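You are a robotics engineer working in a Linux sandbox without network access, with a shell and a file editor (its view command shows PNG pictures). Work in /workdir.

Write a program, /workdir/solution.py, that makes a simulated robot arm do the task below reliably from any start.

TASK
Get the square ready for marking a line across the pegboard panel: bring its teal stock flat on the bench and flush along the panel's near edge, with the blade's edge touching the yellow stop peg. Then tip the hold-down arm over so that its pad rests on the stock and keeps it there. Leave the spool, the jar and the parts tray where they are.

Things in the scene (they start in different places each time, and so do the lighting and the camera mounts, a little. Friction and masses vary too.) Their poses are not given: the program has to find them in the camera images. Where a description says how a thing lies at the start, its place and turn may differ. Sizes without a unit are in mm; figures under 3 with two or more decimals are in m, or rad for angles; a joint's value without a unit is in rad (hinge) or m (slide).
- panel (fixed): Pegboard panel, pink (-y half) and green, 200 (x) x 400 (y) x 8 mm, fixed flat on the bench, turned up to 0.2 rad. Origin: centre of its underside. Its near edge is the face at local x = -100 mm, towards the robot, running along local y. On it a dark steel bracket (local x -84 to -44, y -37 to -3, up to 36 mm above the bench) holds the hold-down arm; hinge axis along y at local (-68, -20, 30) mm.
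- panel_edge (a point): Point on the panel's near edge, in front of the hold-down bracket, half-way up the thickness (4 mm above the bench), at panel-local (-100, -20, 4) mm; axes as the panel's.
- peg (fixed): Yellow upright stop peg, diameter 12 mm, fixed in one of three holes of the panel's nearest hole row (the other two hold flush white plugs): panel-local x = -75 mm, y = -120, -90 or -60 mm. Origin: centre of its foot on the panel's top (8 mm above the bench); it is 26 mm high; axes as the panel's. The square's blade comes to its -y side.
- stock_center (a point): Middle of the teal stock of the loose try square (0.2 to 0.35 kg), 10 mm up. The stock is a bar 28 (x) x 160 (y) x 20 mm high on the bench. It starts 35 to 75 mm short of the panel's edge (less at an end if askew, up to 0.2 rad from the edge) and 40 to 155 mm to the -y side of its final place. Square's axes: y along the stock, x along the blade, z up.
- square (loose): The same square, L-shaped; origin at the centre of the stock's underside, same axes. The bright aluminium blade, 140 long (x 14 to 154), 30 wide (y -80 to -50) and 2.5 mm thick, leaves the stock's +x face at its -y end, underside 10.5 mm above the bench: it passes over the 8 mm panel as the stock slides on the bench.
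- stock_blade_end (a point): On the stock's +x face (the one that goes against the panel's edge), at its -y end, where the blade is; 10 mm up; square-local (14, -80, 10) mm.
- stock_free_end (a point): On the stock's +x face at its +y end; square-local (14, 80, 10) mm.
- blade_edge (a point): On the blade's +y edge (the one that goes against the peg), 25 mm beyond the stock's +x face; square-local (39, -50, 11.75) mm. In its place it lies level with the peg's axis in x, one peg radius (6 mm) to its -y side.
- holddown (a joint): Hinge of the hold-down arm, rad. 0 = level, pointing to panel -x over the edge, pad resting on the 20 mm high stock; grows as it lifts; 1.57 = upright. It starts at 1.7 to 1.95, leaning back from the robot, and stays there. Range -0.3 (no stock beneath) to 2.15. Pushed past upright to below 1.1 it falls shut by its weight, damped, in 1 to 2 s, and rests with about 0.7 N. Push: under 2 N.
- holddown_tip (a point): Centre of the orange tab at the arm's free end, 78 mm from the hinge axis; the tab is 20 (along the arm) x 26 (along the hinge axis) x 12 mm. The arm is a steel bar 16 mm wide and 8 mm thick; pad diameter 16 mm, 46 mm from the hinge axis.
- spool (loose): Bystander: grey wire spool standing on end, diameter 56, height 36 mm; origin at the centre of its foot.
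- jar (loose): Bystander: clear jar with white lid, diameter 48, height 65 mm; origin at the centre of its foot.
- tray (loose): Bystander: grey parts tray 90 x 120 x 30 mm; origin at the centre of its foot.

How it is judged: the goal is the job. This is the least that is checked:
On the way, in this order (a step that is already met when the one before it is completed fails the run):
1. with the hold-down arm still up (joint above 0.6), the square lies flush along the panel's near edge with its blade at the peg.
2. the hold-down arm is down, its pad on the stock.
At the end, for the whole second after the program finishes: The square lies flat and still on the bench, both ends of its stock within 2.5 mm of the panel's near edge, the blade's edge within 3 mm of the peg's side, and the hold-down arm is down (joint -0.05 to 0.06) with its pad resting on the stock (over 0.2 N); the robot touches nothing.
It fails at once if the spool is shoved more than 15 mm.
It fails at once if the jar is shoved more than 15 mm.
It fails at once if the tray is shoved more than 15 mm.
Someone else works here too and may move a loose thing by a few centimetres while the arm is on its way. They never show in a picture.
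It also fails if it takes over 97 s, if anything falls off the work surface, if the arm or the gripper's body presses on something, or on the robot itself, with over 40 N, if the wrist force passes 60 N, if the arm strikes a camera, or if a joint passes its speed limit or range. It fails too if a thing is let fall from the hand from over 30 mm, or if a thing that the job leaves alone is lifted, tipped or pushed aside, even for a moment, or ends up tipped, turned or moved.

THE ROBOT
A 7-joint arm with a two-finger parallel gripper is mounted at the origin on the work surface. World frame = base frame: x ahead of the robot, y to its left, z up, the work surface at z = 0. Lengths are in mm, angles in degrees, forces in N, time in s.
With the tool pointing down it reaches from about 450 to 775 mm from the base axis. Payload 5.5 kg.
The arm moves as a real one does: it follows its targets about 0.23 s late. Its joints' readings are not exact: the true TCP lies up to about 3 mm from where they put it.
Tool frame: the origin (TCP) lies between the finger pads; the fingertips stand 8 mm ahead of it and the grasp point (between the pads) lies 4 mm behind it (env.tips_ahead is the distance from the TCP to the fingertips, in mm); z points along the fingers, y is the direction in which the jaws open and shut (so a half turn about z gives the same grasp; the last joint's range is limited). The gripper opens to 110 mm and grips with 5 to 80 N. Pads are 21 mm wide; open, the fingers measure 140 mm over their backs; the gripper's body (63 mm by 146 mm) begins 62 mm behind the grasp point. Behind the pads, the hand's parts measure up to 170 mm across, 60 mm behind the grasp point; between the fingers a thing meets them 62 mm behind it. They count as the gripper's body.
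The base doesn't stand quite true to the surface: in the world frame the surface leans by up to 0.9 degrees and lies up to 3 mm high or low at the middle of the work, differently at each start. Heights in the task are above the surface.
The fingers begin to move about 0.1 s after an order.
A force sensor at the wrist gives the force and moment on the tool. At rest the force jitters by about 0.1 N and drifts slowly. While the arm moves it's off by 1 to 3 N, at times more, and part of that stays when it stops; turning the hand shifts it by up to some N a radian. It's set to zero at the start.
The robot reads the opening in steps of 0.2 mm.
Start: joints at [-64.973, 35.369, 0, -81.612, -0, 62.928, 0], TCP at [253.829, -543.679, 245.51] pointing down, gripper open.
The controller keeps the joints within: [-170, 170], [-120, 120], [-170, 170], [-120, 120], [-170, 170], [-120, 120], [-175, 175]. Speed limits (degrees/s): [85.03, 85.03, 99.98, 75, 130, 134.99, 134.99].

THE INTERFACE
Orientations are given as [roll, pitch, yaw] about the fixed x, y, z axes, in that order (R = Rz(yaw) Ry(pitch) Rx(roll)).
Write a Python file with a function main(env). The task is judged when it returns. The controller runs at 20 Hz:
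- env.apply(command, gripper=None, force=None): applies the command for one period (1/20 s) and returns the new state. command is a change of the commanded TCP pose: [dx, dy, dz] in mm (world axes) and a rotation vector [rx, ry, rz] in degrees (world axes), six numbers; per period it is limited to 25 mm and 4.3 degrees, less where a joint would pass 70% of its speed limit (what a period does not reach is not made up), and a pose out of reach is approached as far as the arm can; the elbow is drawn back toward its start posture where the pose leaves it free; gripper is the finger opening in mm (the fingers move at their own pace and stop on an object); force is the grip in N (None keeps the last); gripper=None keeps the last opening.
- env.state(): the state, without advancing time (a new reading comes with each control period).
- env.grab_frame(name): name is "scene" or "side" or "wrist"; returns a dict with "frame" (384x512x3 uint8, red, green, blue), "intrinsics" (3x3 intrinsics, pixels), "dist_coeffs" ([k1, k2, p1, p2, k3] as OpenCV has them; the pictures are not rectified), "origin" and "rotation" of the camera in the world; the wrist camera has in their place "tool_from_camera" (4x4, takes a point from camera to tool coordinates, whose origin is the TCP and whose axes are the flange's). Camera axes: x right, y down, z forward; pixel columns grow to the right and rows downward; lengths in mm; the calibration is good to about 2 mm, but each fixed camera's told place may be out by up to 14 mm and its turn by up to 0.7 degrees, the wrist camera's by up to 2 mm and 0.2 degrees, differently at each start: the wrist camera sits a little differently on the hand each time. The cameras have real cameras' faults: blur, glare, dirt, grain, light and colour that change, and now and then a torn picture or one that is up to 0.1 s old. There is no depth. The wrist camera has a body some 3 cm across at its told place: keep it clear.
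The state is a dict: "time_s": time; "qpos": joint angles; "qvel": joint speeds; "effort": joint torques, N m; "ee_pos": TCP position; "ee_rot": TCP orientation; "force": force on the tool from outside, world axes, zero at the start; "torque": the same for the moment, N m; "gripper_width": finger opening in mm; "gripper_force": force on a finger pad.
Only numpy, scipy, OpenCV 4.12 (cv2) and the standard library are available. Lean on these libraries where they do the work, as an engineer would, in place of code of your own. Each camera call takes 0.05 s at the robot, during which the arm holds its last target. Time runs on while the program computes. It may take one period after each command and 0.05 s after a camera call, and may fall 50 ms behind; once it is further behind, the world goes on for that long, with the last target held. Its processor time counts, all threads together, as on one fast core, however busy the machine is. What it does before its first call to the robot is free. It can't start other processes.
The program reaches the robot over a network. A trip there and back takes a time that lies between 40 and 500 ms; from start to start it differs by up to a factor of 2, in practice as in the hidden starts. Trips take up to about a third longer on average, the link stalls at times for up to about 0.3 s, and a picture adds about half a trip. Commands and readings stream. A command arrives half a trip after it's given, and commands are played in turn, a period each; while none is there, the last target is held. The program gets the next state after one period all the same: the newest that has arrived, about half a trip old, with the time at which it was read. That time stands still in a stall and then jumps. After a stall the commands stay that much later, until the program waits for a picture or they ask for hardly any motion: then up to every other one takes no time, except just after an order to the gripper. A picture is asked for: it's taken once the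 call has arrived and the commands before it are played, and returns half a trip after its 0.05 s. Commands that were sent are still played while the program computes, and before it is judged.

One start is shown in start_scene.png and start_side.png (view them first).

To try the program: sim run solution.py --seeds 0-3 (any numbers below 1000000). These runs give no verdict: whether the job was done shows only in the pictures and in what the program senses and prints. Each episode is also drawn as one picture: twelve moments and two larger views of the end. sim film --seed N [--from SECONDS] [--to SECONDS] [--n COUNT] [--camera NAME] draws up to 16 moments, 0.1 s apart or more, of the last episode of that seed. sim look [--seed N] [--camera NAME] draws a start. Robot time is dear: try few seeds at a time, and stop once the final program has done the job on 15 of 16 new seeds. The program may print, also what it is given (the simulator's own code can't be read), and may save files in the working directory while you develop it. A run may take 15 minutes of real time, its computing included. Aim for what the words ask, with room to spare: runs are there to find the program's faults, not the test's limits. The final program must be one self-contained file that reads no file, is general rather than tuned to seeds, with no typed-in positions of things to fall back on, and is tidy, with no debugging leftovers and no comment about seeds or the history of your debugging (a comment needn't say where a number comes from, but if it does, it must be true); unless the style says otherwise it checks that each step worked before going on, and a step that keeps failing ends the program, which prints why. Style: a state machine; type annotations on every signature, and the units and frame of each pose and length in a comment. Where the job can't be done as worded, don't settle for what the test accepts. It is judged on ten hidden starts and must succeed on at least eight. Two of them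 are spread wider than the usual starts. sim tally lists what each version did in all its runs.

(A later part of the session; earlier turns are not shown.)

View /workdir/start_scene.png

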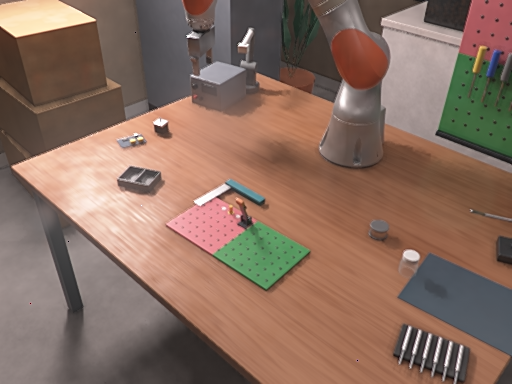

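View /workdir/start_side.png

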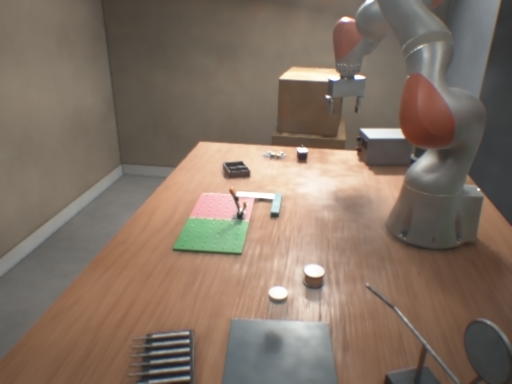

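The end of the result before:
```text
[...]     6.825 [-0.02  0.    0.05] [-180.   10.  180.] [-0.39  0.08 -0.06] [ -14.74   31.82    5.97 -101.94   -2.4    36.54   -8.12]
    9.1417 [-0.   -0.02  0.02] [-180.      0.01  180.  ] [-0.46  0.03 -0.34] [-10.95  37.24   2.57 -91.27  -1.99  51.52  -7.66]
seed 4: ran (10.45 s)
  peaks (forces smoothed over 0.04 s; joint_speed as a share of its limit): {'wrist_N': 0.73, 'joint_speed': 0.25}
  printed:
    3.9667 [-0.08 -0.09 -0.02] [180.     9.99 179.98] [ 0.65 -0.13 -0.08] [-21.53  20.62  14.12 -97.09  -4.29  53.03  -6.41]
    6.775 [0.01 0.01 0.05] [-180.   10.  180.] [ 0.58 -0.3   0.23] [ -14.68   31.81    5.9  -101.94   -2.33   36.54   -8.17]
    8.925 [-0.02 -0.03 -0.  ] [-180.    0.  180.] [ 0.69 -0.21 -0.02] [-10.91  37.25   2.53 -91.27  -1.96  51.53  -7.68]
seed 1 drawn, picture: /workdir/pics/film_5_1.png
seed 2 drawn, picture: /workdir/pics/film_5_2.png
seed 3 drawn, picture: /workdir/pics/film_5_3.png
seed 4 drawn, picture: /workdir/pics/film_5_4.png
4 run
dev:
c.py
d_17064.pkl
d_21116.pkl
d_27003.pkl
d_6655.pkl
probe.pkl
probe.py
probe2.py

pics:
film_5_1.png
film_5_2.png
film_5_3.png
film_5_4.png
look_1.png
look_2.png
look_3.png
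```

```bash
cd /workdir; cat > dev/m.py <<'E'
import numpy as np, cv2, pickle,glob
rows=[]
for p in sorted(glob.glob('dev/d_*.pkl')):
    o=pickle.load(open(p,'rb')); rows.append(np.hstack([o[i]['frame'] for i in (2,3,5)])); print(o[2]['intrinsics'].ravel(),o[2]['dist_coeffs'],o[2]['tool_from_camera'][:3,3])
cv2.imwrite('dev/m.png',np.vstack(rows)[...,::-1])
E
python3 dev/m.py
```

View /workdir/dev/m.png

```text
[391.672   0.    253.028   0.    391.672 173.652   0.      0.      1.   ] [0. 0. 0. 0. 0.] [ -71.8927356    21.47878448 -129.4718423 ]
[391.672   0.    253.028   0.    391.672 173.652   0.      0.      1.   ] [0. 0. 0. 0. 0.] [ -71.88986477   21.47647073 -129.47564188]
[391.672   0.    253.028   0.    391.672 173.652   0.      0.      1.   ] [0. 0. 0. 0. 0.] [ -71.88878013   21.47562962 -129.47567208]
[391.672   0.    253.028   0.    391.672 173.652   0.      0.      1.   ] [0. 0. 0. 0. 0.] [ -71.89095098   21.47729473 -129.47662985]
```

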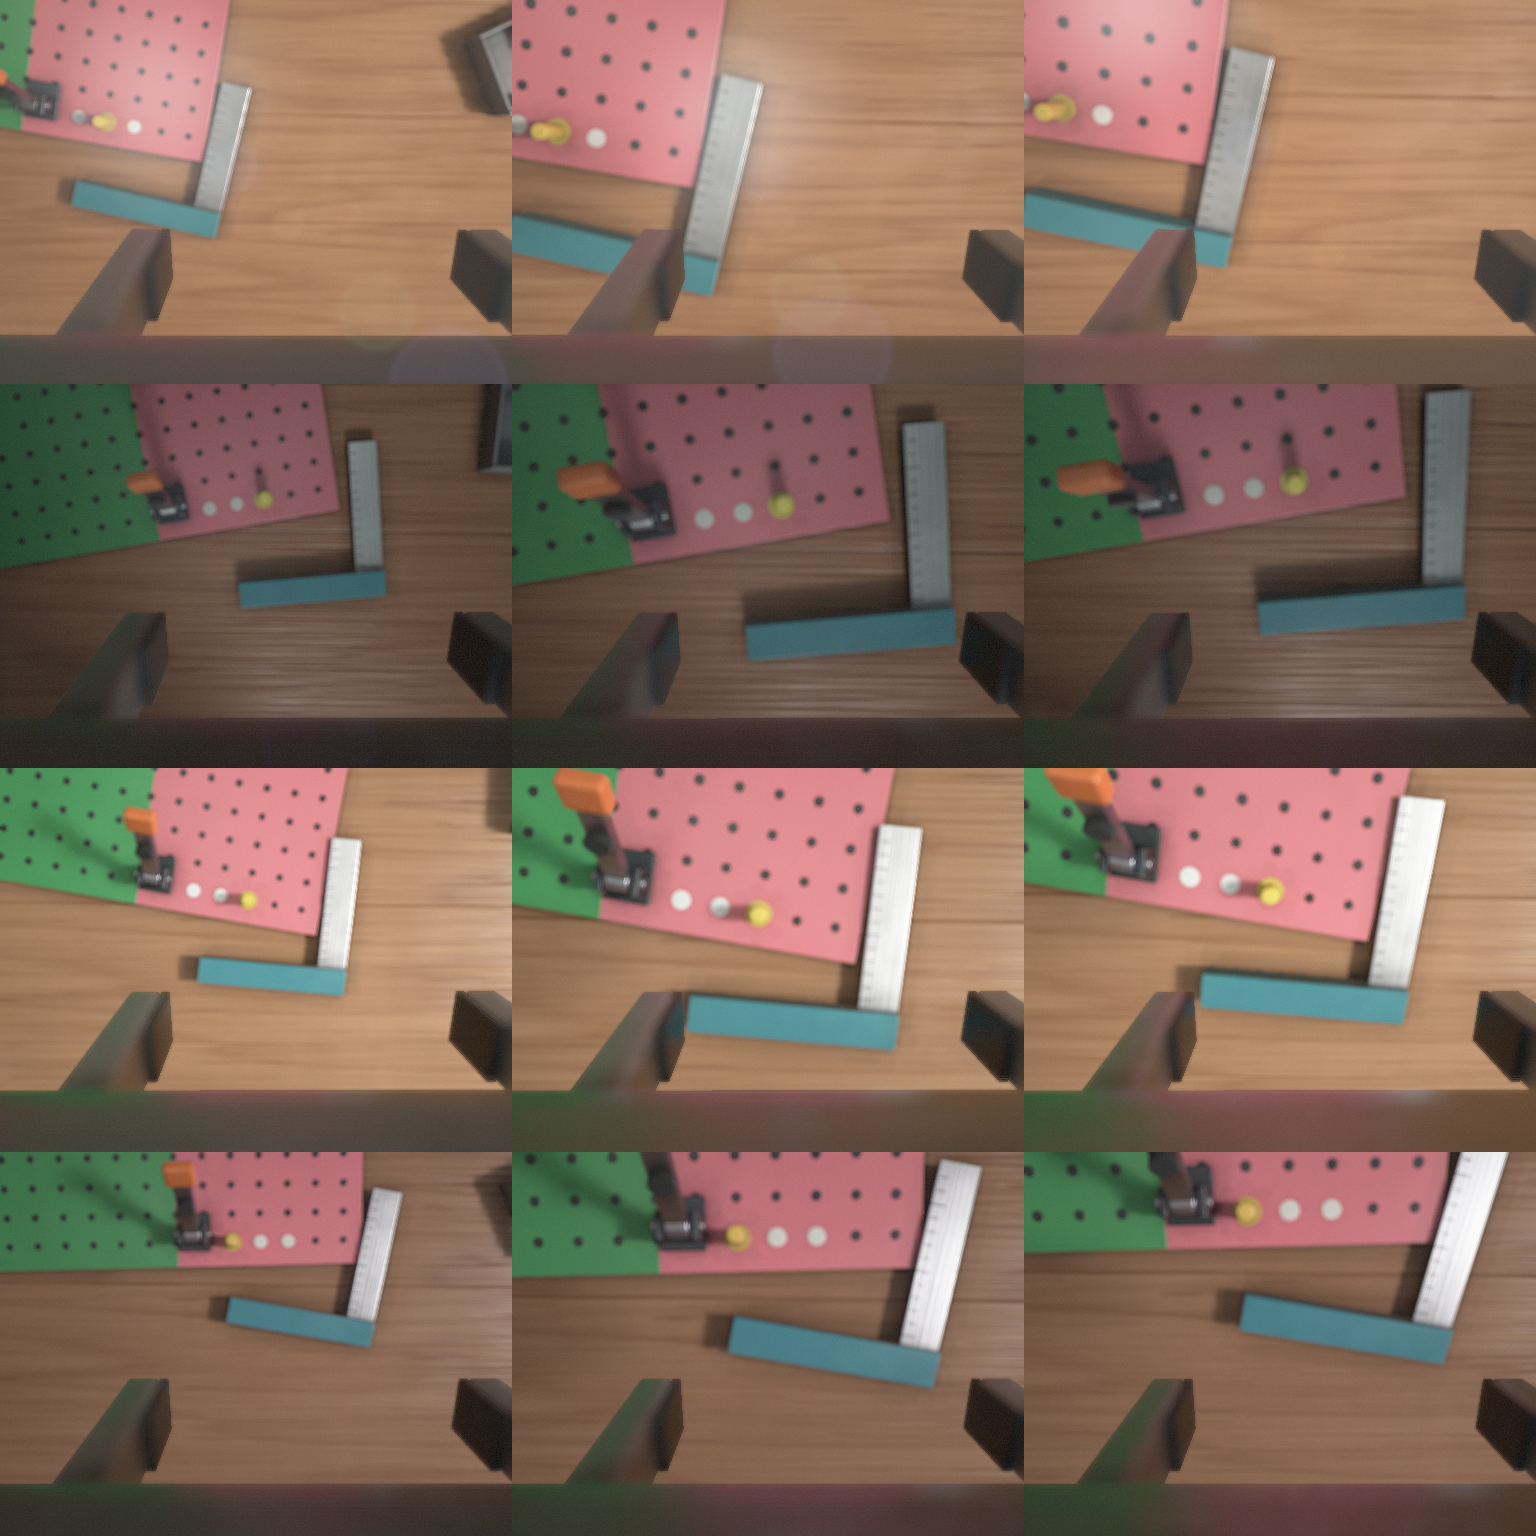

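```bash
cd /workdir; cat > dev/vis.py <<'E'
from __future__ import annotations

import enum
import itertools
from dataclasses import dataclass
from typing import Any, Callable

import cv2
import numpy as np
from scipy.ndimage import gaussian_filter1d, map_coordinates
from scipy.optimize import least_squares
from scipy.spatial import cKDTree
from scipy.spatial.transform import Rotation

Array = np.ndarray

# ---- The parts (mm) ----
# Panel frame.
PANEL_HALF_X, PANEL_HALF_Y, PANEL_TOP = 100.0, 200.0, 8.0
HOLE_PITCH, HOLE_RADIUS = 30.0, 3.0
HOLES = np.array([(x, y, PANEL_TOP) for x in np.arange(-75.0, 76.0, HOLE_PITCH)
                  for y in np.arange(-180.0, 181.0, HOLE_PITCH)])
PEG_X, PEG_YS, PEG_RADIUS, PEG_HEIGHT = -75.0, (-120.0, -90.0, -60.0), 6.0, 26.0
HINGE = np.array([-68.0, -20.0, 30.0])
TAB_REACH = 78.0                            # hinge axis to the centre of the tab
TAB_HALF = np.array([10.0, 13.0, 6.0])      # along the arm, along the hinge, across both
# Square frame.
STOCK_HALF_X, STOCK_HALF_Y, STOCK_TOP = 14.0, 80.0, 20.0
BLADE_EDGE_Y, BLADE_TIP_X, BLADE_TOP = -50.0, 154.0, 13.0

# ---- The hand (mm, tool frame) ----
FINGER_HALF_WIDTH, FINGER_THICKNESS = 10.5, 15.0
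BODY_HALF_X, BODY_Z = 31.5, -66.0


class StepFailed(Exception):
    """A step did not have its effect; the message says why."""


# ---------------------------------------------------------------- geometry

def make_pose(position: Any, rotation: Rotation) -> Array:
    """4x4 pose from a position (mm) and a rotation, both in the parent frame."""
    pose = np.eye(4)
    pose[:3, :3], pose[:3, 3] = rotation.as_matrix(), position
    return pose


def flat_pose(x: float, y: float, yaw: float) -> Array:
    """Pose in the parent frame's z = 0 plane; x, y in mm, yaw in rad."""
    return make_pose([x, y, 0.0], Rotation.from_euler("z", yaw))


def yaw_of(pose: Array) -> float:
    """Turn of a pose about its parent frame's z axis, rad."""
    return float(np.arctan2(pose[1, 0], pose[0, 0]))


def transform(pose: Array, points: Any) -> Array:
    """Takes points (mm) from the pose's own frame to its parent frame."""
    return np.asarray(points, float) @ pose[:3, :3].T + pose[:3, 3]


def box_corners(low: Any, high: Any) -> Array:
    """The eight corners of an axis-aligned box, in the frame and unit of its bounds."""
    return np.array(list(itertools.product(*zip(low, high))), float)


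# ---------------------------------------------------------------- perception

@dataclass
class View:
    """One picture and the camera that took it."""
    rgb: Array
    intrinsics: Array       # 3x3, pixels
    camera: Array           # pose of the camera, world frame, mm
    clear: Array            # True where the hand does not hide the scene

    def project(self, frame: Array, points: Any) -> Array:
        """Pixels of points (mm) given in `frame`, a pose in the world frame."""
        rays = transform(np.linalg.inv(self.camera) @ frame, points) @ self.intrinsics.T
        return rays[..., :2] / rays[..., 2:]

    def on_plane(self, frame: Array, pixels: Array, z: float) -> Array:
        """(x, y) in `frame` (mm) where the pixels' rays meet that frame's plane at height z."""
        camera = np.linalg.inv(frame) @ self.camera
        rays = np.c_[pixels, np.ones(len(pixels))] @ (camera[:3, :3] @ np.linalg.inv(self.intrinsics)).T
        return camera[:2, 3] + rays[:, :2] * (z - camera[2, 3]) / rays[:, 2:]

    def outline(self, frame: Array, points: Array) -> Array:
        """Mask of the convex body spanned by points (mm, in `frame`)."""
        mask = np.zeros(self.rgb.shape[:2], np.uint8)
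        cv2.fillConvexPoly(mask, cv2.convexHull(np.round(self.project(frame, points)).astype(np.int32)), 1)
        return mask > 0

    def coloured(self, hue: tuple[float, float], saturation: float) -> Array:
        """Mask of pixels in a hue range (degrees, may wrap) and above a saturation (0 to 1)."""
        hsv = cv2.cvtColor(cv2.GaussianBlur(self.rgb, (3, 3), 0).astype(np.float32), cv2.COLOR_RGB2HSV)
        in_range = (hsv[..., 0] - hue[0]) % 360 <= (hue[1] - hue[0]) % 360
        return in_range & (hsv[..., 1] > saturation) & (hsv[..., 2] > 20) & self.clear


PINK, GREEN, TEAL = ((315.0, 6.0), 0.15), ((85.0, 160.0), 0.2), ((162.0, 215.0), 0.15)


def sample(image: Array, pixels: Array) -> Array:
    """Bilinear samples of a one-channel image at (column, row) positions; 0 outside it."""
    return map_coordinates(image, [pixels[..., 1], pixels[..., 0]], order=1, output=float)


def blobs(mask: Array, min_area: int) -> list[Array]:
    """Pixel lists (column, row) of a mask's connected regions, largest first."""
    opened = cv2.morphologyEx(mask.astype(np.uint8), cv2.MORPH_OPEN, np.ones((3, 3), np.uint8))
    _, labels, stats, _ = cv2.connectedComponentsWithStats(opened)
    order = 1 + np.argsort(-stats[1:, cv2.CC_STAT_AREA])
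    return [np.argwhere(labels == i)[:, ::-1].astype(float) for i in order[:8]
            if stats[i, cv2.CC_STAT_AREA] >= min_area]


def spot_panel(view: View) -> Array:
    """Rough panel pose (world frame, mm) from a fixed camera: a pink and a green patch side by side."""
    def patches(colour: tuple[tuple[float, float], float]) -> list[Array]:
        """Centres (world x, y, mm) of the patches about as large as half the panel."""
        found = [view.on_plane(np.eye(4), pixels, PANEL_TOP) for pixels in blobs(view.coloured(*colour), 200)]
        rects = [cv2.minAreaRect(points.astype(np.float32)) for points in found]
        return [np.array(centre) for centre, size, _ in rects if 130 < min(size) and max(size) < 290]

    for pink, green in itertools.product(patches(PINK), patches(GREEN)):
        along = green - pink
        if abs(np.linalg.norm(along) - PANEL_HALF_Y) < 60:
            return flat_pose(*(pink + green) / 2, np.arctan2(-along[0], along[1]))
    raise StepFailed("the panel is not in the fixed cameras' pictures")


def hole_pixels(view: View, panel: Array) -> Array:
    """Centres (pixels) of the dark spots on the panel; `panel` (world frame) only sets their size."""
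    radius = HOLE_RADIUS * view.intrinsics[0, 0] / (view.camera[2, 3] - panel[2, 3])
    kernel = cv2.getStructuringElement(cv2.MORPH_ELLIPSE, (2 * int(1.5 * radius) + 5,) * 2)
    value = cv2.GaussianBlur(view.rgb.max(axis=2).astype(np.float32), (0, 0), 0.8)
    darkness = 1 - value / np.maximum(cv2.morphologyEx(value, cv2.MORPH_CLOSE, kernel), 1)
    board = (view.coloured(*PINK) | view.coloured(*GREEN)).astype(np.float32)
    count, labels, stats, centres = cv2.connectedComponentsWithStats((darkness > 0.17).astype(np.uint8))
    turn = np.linspace(0, 2 * np.pi, 12, endpoint=False)
    ring = (1.5 * radius + 3) * np.c_[np.cos(turn), np.sin(turn)]
    holes = []
    for i in range(1, count):
        left, top, width, height, area = stats[i]
        if (0.3 < area / (np.pi * (radius + 0.5) ** 2) < 2.5 and abs(width - height) <= 0.3 * max(width, height)
                and sample(board, centres[i] + ring).mean() > 0.85):
            window = np.s_[top:top + height, left:left + width]
            moments = cv2.moments((darkness[window] - 0.17) * (labels[window] == i))
            holes.append([left + moments["m10"] / moments["m00"], top + moments["m01"] / moments["m00"]])
    if len(holes) < 8:
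        raise StepFailed("too few of the panel's holes are in view")
    return np.array(holes)


def index_hole_grid(view: View, rough: Array) -> Array:
    """Improves a rough panel pose (world frame, mm) until each hole seen is nearest its true place."""
    holes = view.on_plane(rough, hole_pixels(view, rough), PANEL_TOP)
    steps = (holes[:, None] - holes[None]).reshape(-1, 2) @ [1, 1j]
    steps = steps[np.abs(np.abs(steps) - HOLE_PITCH) < 4]
    if len(steps) < 8:
        raise StepFailed("the spots on the panel form no grid")
    turn = flat_pose(0, 0, np.angle(np.sum(steps ** 4)) / 4)
    offsets = holes @ turn[:2, :2] - HOLES[0, :2]
    phase = np.angle(np.exp(2j * np.pi * offsets / HOLE_PITCH).sum(axis=0)) * HOLE_PITCH / (2 * np.pi)
    grid = rough @ turn @ flat_pose(*phase, 0)

    # The grid repeats: the coloured halves decide by how many whole pitches it is off.
    rows, columns = np.nonzero(view.clear[::4, ::4])
    seen = (view.coloured(*GREEN).astype(int) - view.coloured(*PINK))[4 * rows, 4 * columns]
    points = view.on_plane(grid, 4.0 * np.c_[columns, rows], PANEL_TOP)

    def agreement(shift: tuple[float, float]) -> int:
        x, y = (points - shift).T
        return int(np.sum(seen == np.sign(y) * ((np.abs(x) < PANEL_HALF_X) & (np.abs(y) < PANEL_HALF_Y))))

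    return grid @ flat_pose(*max(itertools.product(HOLE_PITCH * np.arange(-3, 4), repeat=2), key=agreement), 0)


def fit_panel(view: View, guess: Array) -> Array:
    """Panel pose (world frame, mm) fitted to its holes; the guess must be within a third of a pitch."""
    pixels = hole_pixels(view, guess)
    pose = guess

    def moved(change: Array) -> Array:
        return pose @ make_pose(change[:3], Rotation.from_rotvec(change[3:], degrees=True))

    def errors(change: Array, model: Array, seen: Array) -> Array:
        """Pixel errors, and a weak pull towards level for when the holes say little about the lean."""
        trial = moved(change)
        return np.r_[(view.project(trial, model) - seen).ravel(), 0.25 * np.degrees(trial[:2, 2])]

    for gate in (12.0, 3.0, 1.0):       # mm on the panel
        distance, nearest = cKDTree(HOLES[:, :2]).query(view.on_plane(pose, pixels, PANEL_TOP))
        matched = distance < gate
        if matched.sum() < max(8, 0.7 * len(pixels)):
            raise StepFailed("the holes seen do not fit the panel's grid")
        fit = least_squares(errors, np.zeros(6), loss="soft_l1", f_scale=0.4,
                            args=(HOLES[nearest[matched]], pixels[matched]))
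        pose = moved(fit.x)
    DBG['panel']=(len(pixels),int(matched.sum()),round(float(np.std(fit.fun)),2))
    return pose


def find_peg(view: View, panel: Array) -> float:
    """The peg's y (panel frame, mm): the one of its three places that is yellow."""
    yellow = view.coloured((35.0, 80.0), 0.25)
    shares = []
    for y in PEG_YS:
        top = box_corners([PEG_X - 4, y - 4, PANEL_TOP + PEG_HEIGHT - 8], [PEG_X + 4, y + 4, PANEL_TOP + PEG_HEIGHT])
        region = view.outline(panel, top)
        shares.append(yellow[region].sum() / max(region.sum(), 1))
    DBG['peg']=np.round(shares,2)
    if max(shares) < 0.4 or sorted(shares)[1] > 0.5 * max(shares):
        raise StepFailed("cannot tell which hole the peg is in")
    return PEG_YS[int(np.argmax(shares))]


def square_outline(camera: Array) -> tuple[Array, Array, Array]:
    """Points (mm) on the square's silhouette, their outward normals and whether each fixes y.

    All in the square's frame, as is the camera's position. A side of the stock that faces
    the camera is left out: it lies in shade, so its outline is uncertain.
    """
    hx, hy = STOCK_HALF_X, STOCK_HALF_Y
    edges = [((-hx, -hy + 4), (-hx, hy - 4), (-1, 0), STOCK_TOP),
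             ((hx, BLADE_EDGE_Y + 5), (hx, hy - 4), (1, 0), STOCK_TOP),
             ((-hx + 4, -hy), (hx - 4, -hy), (0, -1), STOCK_TOP),
             ((-hx + 4, hy), (hx - 4, hy), (0, 1), STOCK_TOP),
             ((hx + 6, -hy), (BLADE_TIP_X - 4, -hy), (0, -1), BLADE_TOP),
             ((hx + 6, BLADE_EDGE_Y), (BLADE_TIP_X - 4, BLADE_EDGE_Y), (0, 1), BLADE_TOP)]
    points, normals = [], []
    for start, end, normal, z in edges:
        facing = (camera[:2] - start) @ normal / (camera[2] - z)
        if z == STOCK_TOP and facing > 0.03:
            continue
        height = z - 2.5 if z == BLADE_TOP and facing > 0 else z
        for xy in np.linspace(start, end, int(np.hypot(*np.subtract(end, start)) / 3) + 1):
            points.append([*xy, height])
            normals.append([*normal, 0.0])
    return np.array(points), np.array(normals), np.array(normals)[:, 1] != 0


def fit_square(view: View, panel: Array, guess: Array) -> tuple[Array, int]:
    """Square pose (panel frame, mm) fitted to its edges, and the number of edge points that agree.

    Bench and pink panel are redder than stock and blade, so an edge is a rise in red over green.
    """
    red, green, blue = np.moveaxis(view.rgb.astype(np.float32), 2, 0)
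    redness = RED(red,green,blue)
    clear = view.clear.astype(np.float32)
    pose = guess
    for reach in (8.0, 4.0, 2.5):       # mm searched to either side of each edge
        points, normals, fixes_y = square_outline((np.linalg.inv(panel @ pose) @ view.camera)[:3, 3])
        offsets = np.arange(-reach - 1, reach + 1.01, 0.2)
        pixels = view.project(panel @ pose, points[:, None] + offsets[:, None] * normals[:, None])
        slope = gaussian_filter1d(sample(redness, pixels), 3.5, axis=1, order=1, mode="nearest")
        peak = slope.argmax(axis=1)
        visible = sample(clear, pixels).min(axis=1) > 0.99
        found = visible & (np.abs(offsets[peak]) < reach) & (slope.max(axis=1) > MINSLOPE)
        if min(np.sum(found & fixes_y), np.sum(found & ~fixes_y)) < 12:
            return pose, 0
        # Small motion (x, y, yaw) of the square; `swell` takes up what blur adds to every side.
        p, n = points[found], normals[found]
        design = np.c_[n[:, :2], p[:, 0] * n[:, 1] - p[:, 1] * n[:, 0], np.ones(len(p))]
        fit = least_squares(lambda m: np.r_[design @ m - offsets[peak[found]], m[3]], np.zeros(4),
                            loss="cauchy", f_scale=reach / 8, x_scale=[1, 1, 0.01, 1])
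        pose = pose @ flat_pose(*fit.x[:3])
    agree = np.zeros(len(points), bool)
    agree[found] = np.abs(fit.fun[:-1]) < 0.8
    DBG['sq']=(int(visible.sum()),int(agree.sum()),round(float(fit.x[3]),2),round(float(np.median(np.abs(fit.fun))),2),round(float(np.median(slope.max(axis=1))),4))
    DBG['pts']=(pixels[np.arange(len(peak)),peak],agree)
    for group in (fixes_y, ~fixes_y):
        if np.sum(agree & group) < max(12, 0.5 * np.sum(visible & group)):
            return pose, 0
    return pose, int(agree.sum())


def find_square(view: View, panel: Array) -> Array:
    """Square pose (panel frame, mm). Either end of the stock may be out of view."""
    parts = [view.on_plane(panel, pixels, STOCK_TOP) for pixels in blobs(view.coloured(*TEAL), 150)]
    parts = [p for p in parts if p[:, 0].mean() < -PANEL_HALF_X]
    if not parts:
        raise StepFailed("the teal stock is not in view")
    corners = cv2.boxPoints(cv2.minAreaRect(parts[0].astype(np.float32)))
    along = max(corners[1] - corners[0], corners[2] - corners[1], key=np.linalg.norm)
    turn = flat_pose(0, 0, np.arctan(-along[0] / along[1]))
    x = np.percentile(parts[0] @ turn[:2, 0], [2, 98]).mean()
    teal = np.vstack(parts) @ turn[:2, :2]
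    low, high = np.percentile(teal[np.abs(teal[:, 0] - x) < STOCK_HALF_X, 1], [0.3, 99.7])
    fits = [fit_square(view, panel, turn @ flat_pose(x, y, 0)) for y in (low + STOCK_HALF_Y, high - STOCK_HALF_Y)]
    pose, support = max(fits, key=lambda fit: fit[1])
    if not support:
        raise StepFailed("the square's outline does not fit the picture")
    return pose


def wrist_view(shot: dict[str, Any], tool: Array, opening: float, tips_ahead: float) -> View:
    """View from a wrist picture; tool is the TCP pose (world frame), opening and tips_ahead in mm."""
    rgb = cv2.undistort(shot["frame"], shot["intrinsics"], shot["dist_coeffs"])
    view = View(rgb, shot["intrinsics"], tool @ shot["tool_from_camera"], np.ones(rgb.shape[:2], bool))
    pad = 3.0       # mm allowed for the camera's seat on the hand
    wide = FINGER_HALF_WIDTH + pad
    parts = [box_corners([-wide, side * (opening / 2 - pad), BODY_Z],
                         [wide, side * (opening / 2 + FINGER_THICKNESS + pad), tips_ahead + pad]) for side in (-1, 1)]
    parts.append(box_corners([-BODY_HALF_X - pad, -85, BODY_Z - 20], [BODY_HALF_X, 85, BODY_Z + pad]))
    for part in parts:
        view.clear &= ~view.outline(tool, part)
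    return view


def fixed_view(shot: dict[str, Any]) -> View:
    """View from a fixed camera's picture."""
    rgb = cv2.undistort(shot["frame"], shot["intrinsics"], shot["dist_coeffs"])
    camera = make_pose(shot["origin"], Rotation.from_euler("xyz", shot["rotation"], degrees=True))
    return View(rgb, shot["intrinsics"], camera, np.ones(rgb.shape[:2], bool))

DBG={}
RED=lambda r,g,b:(r-g)/(r+g+20)
MINSLOPE=0.002
E
cat > dev/t.py <<'E'
import sys,glob,pickle,time; sys.path.insert(0,'dev')
from vis import *; import vis
np.set_printoptions(precision=2,suppress=True,linewidth=200)
rows=[]
for p in sorted(glob.glob('dev/d_*.pkl')):
    o=pickle.load(open(p,'rb')); row=[]
    for i in (1,0):
        try: r=spot_panel(fixed_view(o[i])); print(o[i]['name'],r[:3,3],np.degrees(yaw_of(r)))
        except StepFailed as e: print(e)
    for i in (2,3,4,5):
        s=o[i]['state']; v=wrist_view(o[i],make_pose(s['ee_pos'],Rotation.from_euler('xyz',s['ee_rot'],degrees=True)),110,8)
        t=time.time()
        try:
            if i==2: r=index_hole_grid(v,r)
            r=fit_panel(v,r); q=find_square(v,r); t=time.time()-t
            vis.RED=lambda r,g,b:(r-g)/200; q2=find_square(v,r); vis.RED=lambda r,g,b:(r-g)/(r+g+20); find_square(v,r)
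            print(transform(r,[-100,-80,0]),np.degrees([yaw_of(r),*r[:2,2]]),DBG['panel'],'|',q[:2,3],np.degrees([yaw_of(q)]),q2[:2,3]-q[:2,3],DBG['sq'],find_peg(v,r),DBG['peg'],round(t,2))
        except StepFailed as e: print(e)
        im=v.rgb.copy(); im[~v.clear]//=2
        for u in v.project(r,HOLES): cv2.circle(im,tuple(np.round(u).astype(int)),1,(255,255,255),-1)
        cv2.polylines(im,[np.round(v.project(r,[[-100,-200,8],[-100,200,8],[100,200,8],[100,-200,8]])*16).astype(np.int32)],True,(0,0,255),1,cv2.LINE_AA,4)
        for u,a in zip(*DBG['pts']): cv2.circle(im,tuple(np.round(u).astype(int)),1,(0,255,0) if a else (255,0,0),-1)
        if i!=4: row.append(im)
    rows.append(np.hstack(row))
cv2.imwrite('dev/m.png',np.vstack(rows)[...,::-1])
E
python3 dev/t.py
```

View /workdir/dev/m.png

```text
the panel is not in the fixed cameras' pictures
scene [686.94 190.32   0.  ] -9.385121158864088
the square's outline does not fit the picture
the square's outline does not fit the picture
the square's outline does not fit the picture
[575.41 104.69   0.24] [-9.99 -0.11 -0.75] (10, 10, 0.06) | [-158.81 -148.24] [-3.92] [-0.02  0.12] (119, 98, 1.64, 0.13, 0.0086) -90.0 [0.   0.92 0.  ] 0.09
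side [661.95  50.82   0.  ] 16.360376010118237
scene [675.27  63.28   0.  ] 9.933251829061277
[575.06 -45.28   0.86] [ 9.74  0.63 -0.13] (49, 49, 0.07) | [-178.28 -155.62] [-5.02] [-0.37  0.38] (153, 121, 1.29, 0.34, 0.0105) -120.0 [1. 0. 0.] 0.18
the square's outline does not fit the picture
the square's outline does not fit the picture
[574.72 -45.97  -0.29] [ 9.73  0.45 -0.11] (16, 16, 0.1) | [-179.32 -155.37] [-5.1] [-0.81  0.15] (149, 117, 0.87, 0.41, 0.0102) -120.0 [1. 0. 0.] 0.11
the panel is not in the fixed cameras' pictures
scene [662.31  29.58   0.  ] -10.305540246046569
[570.12 -19.14   2.21] [-10.09   0.34  -0.09] (40, 40, 0.08) | [-148.48 -160.53] [4.68] [-0.21  0.11] (153, 141, 2.08, 0.08, 0.0149) -120.0 [1. 0. 0.] 0.12
the square's outline does not fit the picture
the square's outline does not fit the picture
[569.5  -19.74   0.65] [-10.1    0.02   0.13] (16, 16, 0.07) | [-149.87 -160.5 ] [4.77] [-0.26  0.02] (149, 142, 1.36, 0.12, 0.0152) -120.0 [0.99 0.   0.  ] 0.08
the panel is not in the fixed cameras' pictures
scene [709.44  15.86   0.  ] 1.1973353362913048
[608.48 -67.33  -0.01] [ 1.29 -0.9  -0.51] (32, 32, 0.11) | [-160.81 -132.98] [-11.32] [ 0.03 -0.02] (153, 139, 1.9, 0.14, 0.0127) -60.0 [0. 0. 1.] 0.11
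[608.16 -68.25  -0.54] [ 1.26 -0.77 -0.45] (13, 13, 0.18) | [-161.47 -132.42] [-11.41] [-0.04  0.03] (153, 145, 1.26, 0.15, 0.0132) -60.0 [0.   0.   0.98] 0.09
[608.21 -68.26  -0.53] [ 1.26 -0.8  -0.44] (13, 13, 0.18) | [-161.47 -132.41] [-11.41] [-0.07 -0.01] (153, 146, 1.27, 0.15, 0.0129) -60.0 [0.   0.   0.98] 0.1
[608.28 -68.12  -1.16] [ 1.28 -0.93 -0.45] (12, 12, 0.18) | [-161.4  -132.54] [-11.44] [-0.16 -0.01] (143, 136, 1.19, 0.09, 0.0131) -60.0 [0. 0. 1.] 0.1
```

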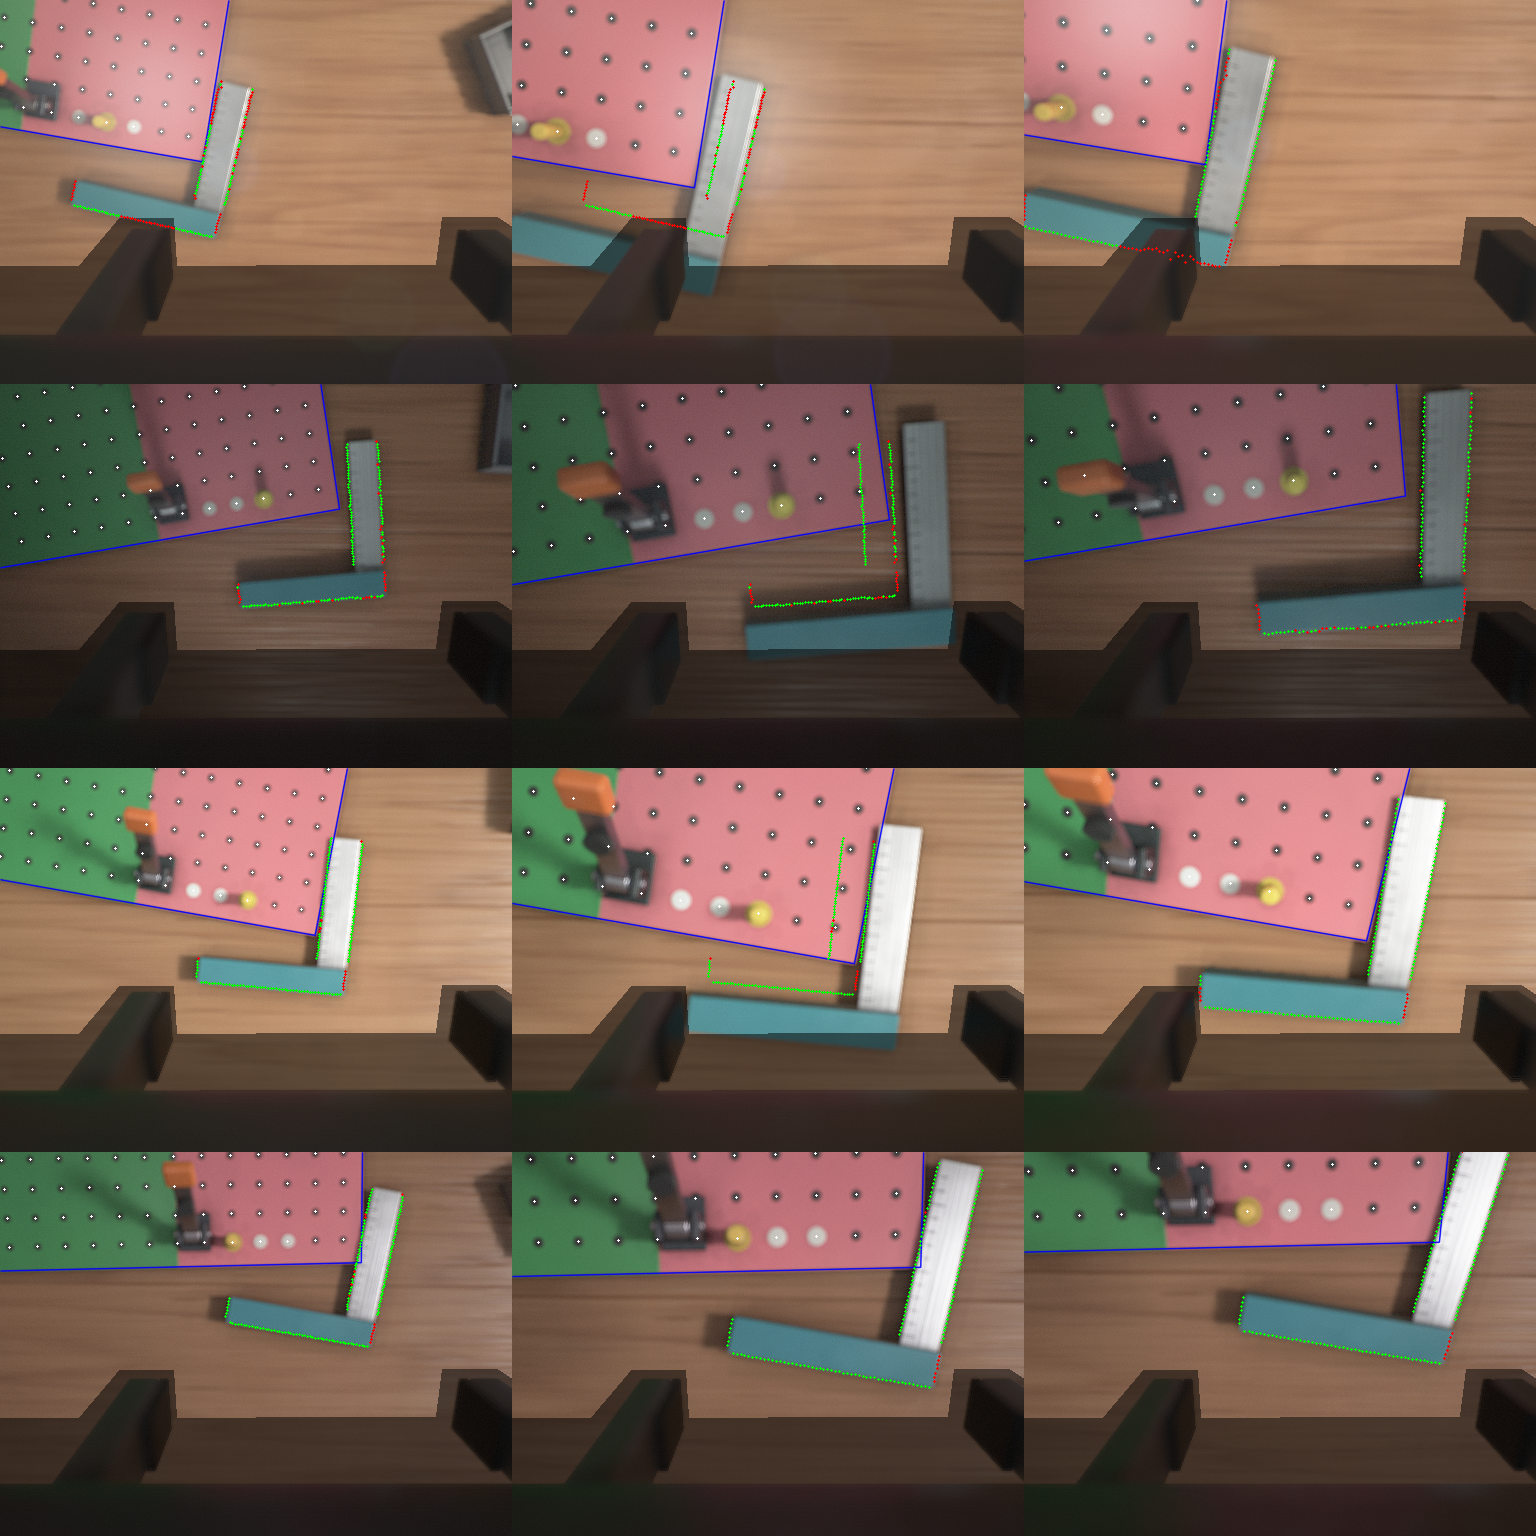

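```bash
cd /workdir; python3 - <<'E'
import re
s=open('dev/vis.py').read()
s=s.replace("""    parts.append(box_corners([-BODY_HALF_X - pad, -85, BODY_Z - 20], [BODY_HALF_X, 85, BODY_Z + pad]))
""","""    view.clear[BODY_ROW:] = False
""").replace("BODY_HALF_X, BODY_Z = 31.5, -66.0","BODY_Z = -66.0                              # where the gripper's body begins\nBODY_ROW = 322                              # it hides the wrist picture below about this row")
open('dev/vis.py','w').write(s)
E
cat > dev/t2.py <<'E'
import sys,glob,pickle,time; sys.path.insert(0,'dev')
from vis import *; import vis
np.set_printoptions(precision=2,suppress=True,linewidth=250)
rows=[]
for p in sorted(glob.glob('dev/d_*.pkl'))[1:]:
    o=pickle.load(open(p,'rb')); r=spot_panel(fixed_view(o[0]))
    for i in (2,3):
        s=o[i]['state']; v=wrist_view(o[i],make_pose(s['ee_pos'],Rotation.from_euler('xyz',s['ee_rot'],degrees=True)),110,8)
        if i==2: r=index_hole_grid(v,r)
        r=fit_panel(v,r); q=find_square(v,r)
    print('cam',(np.linalg.inv(r@q)@v.camera)[:3,3])
    ims=[]
    for z in (20,13):
        X,Y=np.meshgrid(np.arange(60,-25,-.2),np.arange(-20,-95,-.2),indexing='ij')
        px=v.project(r@q,np.stack([X,Y,X*0+z],-1)).astype(np.float32)
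        im=cv2.remap(v.rgb,px[...,0],px[...,1],cv2.INTER_CUBIC); 
        f=lambda x,y:(int((-20-y)*5),int((60-x)*5))
        if z==20: cv2.rectangle(im,f(14,80),f(-14,-80),(255,0,0))
        else: cv2.rectangle(im,f(154,-50),f(14,-80),(255,0,0))
        ims.append(im)
    rows.append(np.hstack(ims))
    t=np.arange(-5,5.1,.5)
    for n,pts in dict(back=lambda a:np.stack([-14-t,t*0+a*60,t*0+20],-1),front=lambda a:np.stack([14+t,t*0+20+a*40,t*0+20],-1),end=lambda a:np.stack([t*0+a*8,-80-t,t*0+20],-1),bl_m=lambda a:np.stack([t*0+50+a*20,-80-t,t*0+13],-1),bl_p=lambda a:np.stack([t*0+40+a*15,-50+t,t*0+13],-1)).items():
        px=v.project(r@q,np.array([pts(a) for a in np.linspace(-1,1,30)]))
        print(n)
        for c in range(3): print('  ',sample(v.rgb[...,c].astype(float),px).mean(0).round().astype(int))
cv2.imwrite('dev/m.png',np.vstack(rows)[...,::-1])
E
python3 dev/t2.py
```

View /workdir/dev/m.png

```text
cam [ 91.35  58.8  310.12]
back
   [63 64 64 64 64 65 66 69 71 74 77 80 84 87 89 92 93 94 95 96 98]
   [ 99  98  99  99  99  99 100 100  99  98  96  93  90  86  83  80  77  75  76  78  79]
   [105 105 105 105 105 106 107 107 104 102  99  94  89  83  77  72  67  64  65  66  68]
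front
   [63 62 61 60 58 55 53 51 49 48 45 44 45 45 46 47 47 47 47 48 50]
   [100  99  98  95  91  85  79  73  67  61  53  47  45  43  43  43  42  42  41  41  41]
   [107 106 104 101  97  91  85  77  70  62  53  46  42  40  39  39  38  37  37  36  35]
end
   [57 57 57 57 58 61 65 70 74 78 82 85 88 90 91 92 92 92 90 88 82]
   [94 94 94 94 93 91 88 85 82 79 76 73 70 69 70 70 71 71 70 69 64]
   [100 100 100 100  98  96  93  88  81  75  70  63  58  56  56  57  57  57  57  56  53]
bl_m
   [104 103 103 103 103 101  99  97  94  91  90  89  86  85  85  86  87  89  90  91  91]
   [111 111 111 111 110 108 105 100  95  90  85  80  74  68  66  66  66  68  69  69  70]
   [111 111 111 111 110 107 103  99  92  85  79  73  65  57  54  53  53  54  55  56  56]
bl_p
   [106 105 105 106 107 107 105 101  97  93  87  79  69  58  47  37  35  40  45  51  56]
   [113 112 112 113 115 115 113 108 103  98  91  82  70  58  44  31  28  32  36  40  43]
   [113 113 113 113 115 115 112 108 103  98  92  83  71  59  44  30  24  26  29  32  35]
cam [ 87.4   30.37 308.55]
back
   [ 88  88  88  88  88  87  87  86  87  89  94 101 108 115 122 130 136 142 146 148 150]
   [149 149 150 149 149 149 149 149 148 146 144 140 136 131 125 121 118 115 113 113 115]
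   [155 155 155 155 155 155 155 155 153 150 146 141 134 126 117 107  99  93  87  85  85]
front
   [ 86  85  84  83  82  81  79  78  76  75  76  81  88  95 104 113 120 127 133 139 143]
   [150 148 145 140 132 124 116 106  97  87  79  77  78  82  86  91  95  99 103 106 110]
   [156 154 149 144 136 126 116 105  94  82  72  67  66  67  69  72  73  75  77  79  82]
end
   [ 95  95  95  96 100 105 113 121 129 137 143 149 154 157 160 162 163 164 165 167 168]
   [153 153 153 154 154 153 151 148 144 138 135 132 127 123 123 124 125 127 128 129 130]
   [158 158 159 159 159 156 151 146 137 128 120 113 104  96  94  95  96  97  98  99 100]
bl_m
   [243 243 243 245 247 248 248 247 244 238 228 222 211 185 165 158 162 167 170 172 173]
   [242 243 243 245 247 248 248 246 243 235 220 211 194 160 134 122 125 130 133 135 136]
   [242 242 243 244 247 247 247 244 240 230 213 199 178 140 108  93  95 100 103 104 105]
bl_p
   [224 224 225 225 225 223 220 212 203 192 178 160 138 116  95  77  70  71  73  76  81]
   [224 224 225 225 224 223 219 211 201 190 175 156 133 108  84  61  52  53  55  56  60]
   [222 222 224 224 223 222 218 210 200 189 174 155 132 106  80  53  38  37  39  42  46]
cam [ 43.89  64.67 310.63]
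back
   [ 79  79  79  79  79  78  78  77  77  79  83  87  91  95 100 104 107 111 114 117 119]
   [126 126 126 126 126 126 126 125 123 120 116 112 106 100  95  90  87  86  86  87  89]
   [135 135 135 135 135 135 135 134 131 127 122 116 108  99  90  81  74  70  68  69  71]
front
   [ 79  78  77  77  76  75  76  78  80  84  89  94  98 101 104 107 109 110 111 112 114]
   [127 127 125 122 118 112 105  98  91  85  79  76  76  77  78  80  81  82  83  83  85]
   [137 136 133 129 125 119 111 101  92  82  73  66  63  62  62  63  64  65  65  66  67]
end
   [ 87  87  89  91  94  98 104 109 113 118 122 125 128 130 132 133 133 135 136 136 137]
   [127 128 129 130 128 126 124 121 115 112 110 105 102 101 102 103 104 105 106 106 107]
   [136 137 138 137 135 131 127 121 112 105 100  93  86  84  85  86  86  87  88  88  89]
bl_m
   [240 243 245 246 247 248 244 239 235 220 201 185 156 130 117 118 122 125 127 129 130]
   [239 242 245 245 246 247 243 237 232 214 193 174 141 109  92  90  95  97  99 100 101]
   [241 244 246 247 247 247 244 238 232 213 190 168 133  97  77  74  78  81  83  84  85]
bl_p
   [216 217 217 216 218 222 219 213 208 198 181 160 141 116  86  61  50  50  52  55  56]
   [214 215 216 214 217 220 217 211 206 196 178 158 138 112  81  53  39  38  41  43  45]
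   [217 218 218 217 219 222 220 214 209 199 183 162 142 116  84  55  37  33  34  36  38]
```

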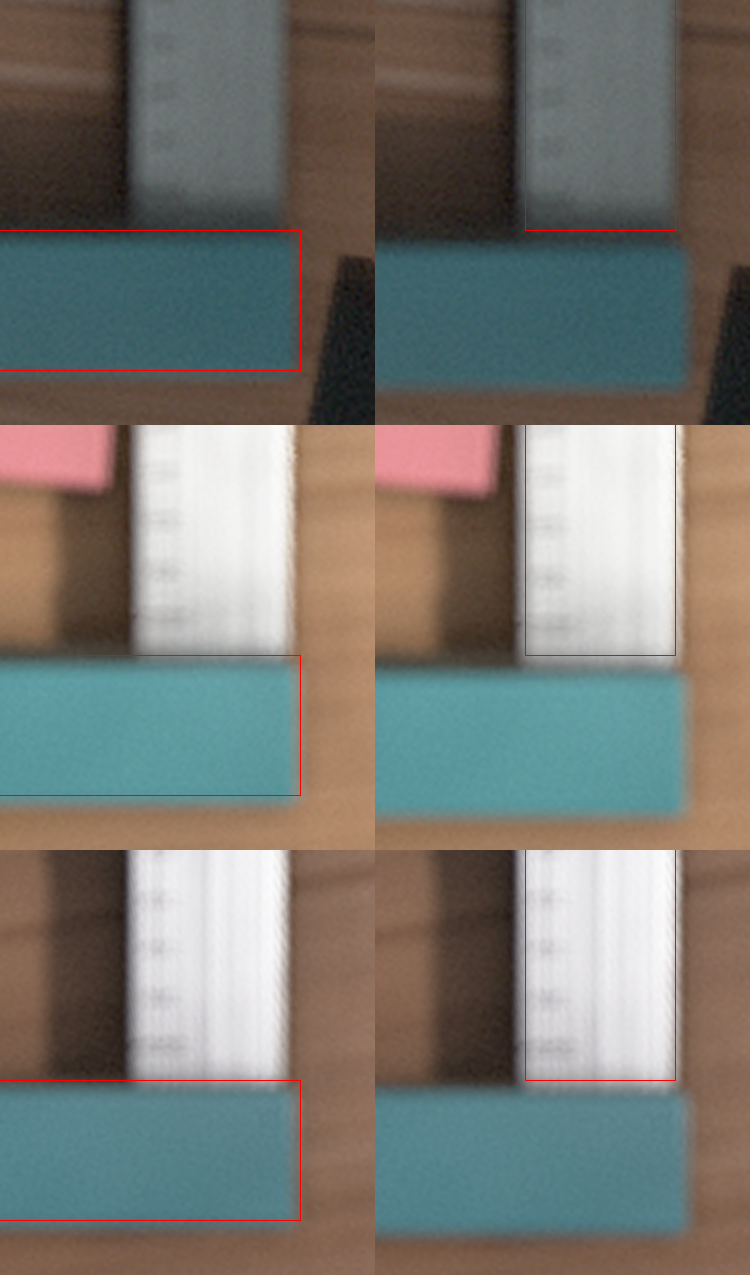

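```bash
cd /workdir; python3 - <<'E'
s=open('dev/vis.py').read()
a=s.index("def fit_square"); b=s.index("def find_square")
s=s[:a]+'''def fit_square(view: View, panel: Array, guess: Array) -> tuple[Array, int]:
    """Square pose (panel frame, mm) fitted to its edges, and how many edge points agree (0: no fit).

    The wide passes look for a rise in redness, which ignores shadows: bench and pink panel are
    redder than stock and blade. The narrow passes use linear light, in which blur shifts no edge.
    """
    red, green, _ = np.moveaxis(view.rgb.astype(np.float32), 2, 0)
    redness = (red - green) / (red + green + 20)
    light = np.moveaxis((view.rgb.astype(np.float32) / 255) ** 2.2, 2, 0)
    clear = view.clear.astype(np.float32)
    pose = guess
    for reach in (8.0, 4.0, 3.0, 2.0):      # mm searched to either side of each edge
        points, normals = square_outline((np.linalg.inv(panel @ pose) @ view.camera)[:3, 3])
        fixes_y = normals[:, 1] != 0
        offsets = np.arange(-reach - 2, reach + 2.01, 0.2)
        pixels = view.project(panel @ pose, points[:, None] + offsets[:, None] * normals[:, None])
        slopes = gaussian_filter1d(np.array([sample(image, pixels) for image in (redness, *light)]),
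                                   5.0, order=1, mode="nearest")
        strength = slopes[0] if reach > 3 else np.linalg.norm(slopes[1:], axis=0)
        shift = offsets[strength.argmax(axis=1)]
        visible = sample(clear, pixels).min(axis=1) > 0.99
        found = visible & (np.abs(shift) < reach) & (slopes[0].max(axis=1) > 0.001)
        if min(np.sum(found & fixes_y), np.sum(found & ~fixes_y)) < 12:
            return pose, 0
        p, n = points[found], normals[found]
        design = np.c_[n[:, :2], p[:, 0] * n[:, 1] - p[:, 1] * n[:, 0]]     # edge shift per x, y, yaw
        fit = least_squares(lambda change: design @ change - shift[found], np.zeros(3),
                            loss="soft_l1", f_scale=reach / 4, x_scale=[1, 1, 0.01])
        pose = pose @ flat_pose(*fit.x)
    agree = np.zeros(len(points), bool)
    agree[found] = np.abs(fit.fun) < 1.2
    DBG['sq']=(int(visible.sum()),int(agree.sum()),[round(float(-np.median(fit.fun[k])),2) if k.any() else None for k in [(n[:,0]==a)&(n[:,1]==b)&((p[:,2]>15)==c) for a,b,c in [(-1,0,1),(1,0,1),(0,-1,1),(0,1,1),(0,-1,0),(0,1,0)]]])
    DBG['pts']=(pixels[np.arange(len(shift)),strength.argmax(axis=1)],agree)
    enough = all(np.sum(agree & group) >= max(12, 0.4 * np.sum(visible & group)) for group in (fixes_y, ~fixes_y))
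    return pose, int(agree.sum()) if enough else 0


'''+s[b:]
s=s.replace("-> tuple[Array, Array, Array]:\n    \"\"\"Points (mm) on the square's silhouette, their outward normals and whether each fixes y.","-> tuple[Array, Array]:\n    \"\"\"Points (mm) on the square's silhouette and their outward normals.")
s=s.replace("np.array(normals), np.array(normals)[:, 1] != 0","np.array(normals)")
s=s.replace("""        height = z - 2.5 if z == BLADE_TOP and facing > 0 else z
""","").replace("[*xy, height]","[*xy, z]")
s=s[:s.index("RED=lambda")]
open('dev/vis.py','w').write(s)
t=open('dev/t.py').read()
t='\n'.join(l for l in t.split('\n') if 'vis.RED' not in l).replace("q2[:2,3]-q[:2,3],","")
open('dev/t.py','w').write(t)
E
python3 dev/t.py
```

```text
the panel is not in the fixed cameras' pictures
scene [686.94 190.32   0.  ] -9.385121158864088
[576.03 105.     1.54] [-10.02  -0.2   -0.78] (24, 24, 0.07) | [-160.72 -148.76] [-3.46] (131, 119, [0.0, None, -0.19, -0.41, 0.27, 0.4]) -90.0 [0.   0.95 0.  ] 0.17
[575.77 104.52   0.53] [-10.04  -0.06  -0.57] (16, 16, 0.04) | [-160.85 -149.04] [-3.71] (111, 106, [0.01, None, 0.24, None, 0.47, 0.62]) -90.0 [0.   0.95 0.  ] 0.12
[575.77 104.5    0.54] [-10.04  -0.06  -0.55] (16, 16, 0.04) | [-160.82 -149.  ] [-3.73] (111, 105, [0.03, None, 0.24, None, 0.43, 0.62]) -90.0 [0.   0.96 0.  ] 0.08
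[575.41 104.69   0.24] [-9.99 -0.11 -0.75] (10, 10, 0.06) | [-160.73 -148.54] [-3.81] (122, 120, [-0.02, None, 0.01, None, 0.26, 0.34]) -90.0 [0.   0.92 0.  ] 0.11
side [661.95  50.82   0.  ] 16.360376010118237
scene [675.27  63.28   0.  ] 9.933251829061277
[575.06 -45.28   0.86] [ 9.74  0.63 -0.13] (49, 49, 0.07) | [-180.73 -154.81] [-5.11] (153, 148, [0.14, None, -0.15, -1.24, -0.41, -0.3]) -120.0 [1. 0. 0.] 0.2
[574.78 -46.2    0.18] [ 9.71  0.58 -0.11] (23, 23, 0.1) | [-180.53 -155.14] [-4.92] (144, 144, [0.02, None, None, -0.58, -0.22, -0.2]) -120.0 [1. 0. 0.] 0.13
[574.79 -46.17   0.17] [ 9.71  0.61 -0.12] (23, 23, 0.1) | [-180.56 -155.18] [-4.9] (144, 144, [-0.01, None, None, -0.82, -0.23, -0.19]) -120.0 [1. 0. 0.] 0.12
[574.72 -45.97  -0.29] [ 9.73  0.45 -0.11] (16, 16, 0.1) | [-180.56 -155.13] [-4.99] (149, 147, [0.01, None, -0.4, -0.8, -0.2, -0.2]) -120.0 [1. 0. 0.] 0.14
the panel is not in the fixed cameras' pictures
scene [662.31  29.58   0.  ] -10.305540246046569
[570.12 -19.14   2.21] [-10.09   0.34  -0.09] (40, 40, 0.08) | [-151.15 -160.2 ] [4.61] (153, 120, [-0.01, None, -0.62, -0.18, 1.5, 0.48]) -120.0 [1. 0. 0.] 0.18
[569.87 -19.91   1.6 ] [-10.12   0.28  -0.04] (23, 23, 0.11) | [-151.33 -160.38] [4.59] (146, 142, [0.0, None, -0.76, None, 0.84, 0.36]) -120.0 [1. 0. 0.] 0.1
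[569.89 -19.96   1.6 ] [-10.11   0.29  -0.03] (23, 23, 0.1) | [-151.34 -160.41] [4.6] (146, 141, [-0.0, None, -0.57, None, 0.87, 0.53]) -120.0 [1. 0. 0.] 0.08
[569.5  -19.74   0.65] [-10.1    0.02   0.13] (16, 16, 0.07) | [-151.55 -160.44] [4.63] (148, 146, [0.01, None, -0.57, -0.43, 0.67, 0.36]) -120.0 [0.99 0.   0.  ] 0.11
the panel is not in the fixed cameras' pictures
scene [709.44  15.86   0.  ] 1.1973353362913048
[608.48 -67.33  -0.01] [ 1.29 -0.9  -0.51] (32, 32, 0.11) | [-162.27 -131.69] [-11.42] (153, 153, [-0.0, None, -0.61, -0.39, 0.18, 0.22]) -60.0 [0. 0. 1.] 0.15
[608.16 -68.25  -0.54] [ 1.26 -0.77 -0.45] (13, 13, 0.18) | [-162.46 -131.97] [-11.36] (153, 153, [0.03, None, -0.99, -0.61, 0.21, 0.19]) -60.0 [0.   0.   0.98] 0.12
[608.21 -68.26  -0.53] [ 1.26 -0.8  -0.44] (13, 13, 0.18) | [-162.48 -131.96] [-11.37] (153, 153, [-0.01, None, -0.99, -0.41, 0.21, 0.19]) -60.0 [0.   0.   0.98] 0.12
[608.28 -68.12  -1.16] [ 1.28 -0.93 -0.45] (12, 12, 0.18) | [-162.53 -131.95] [-11.43] (143, 143, [-0.01, None, -0.83, -0.37, 0.41, 0.22]) -60.0 [0. 0. 1.] 0.12
```

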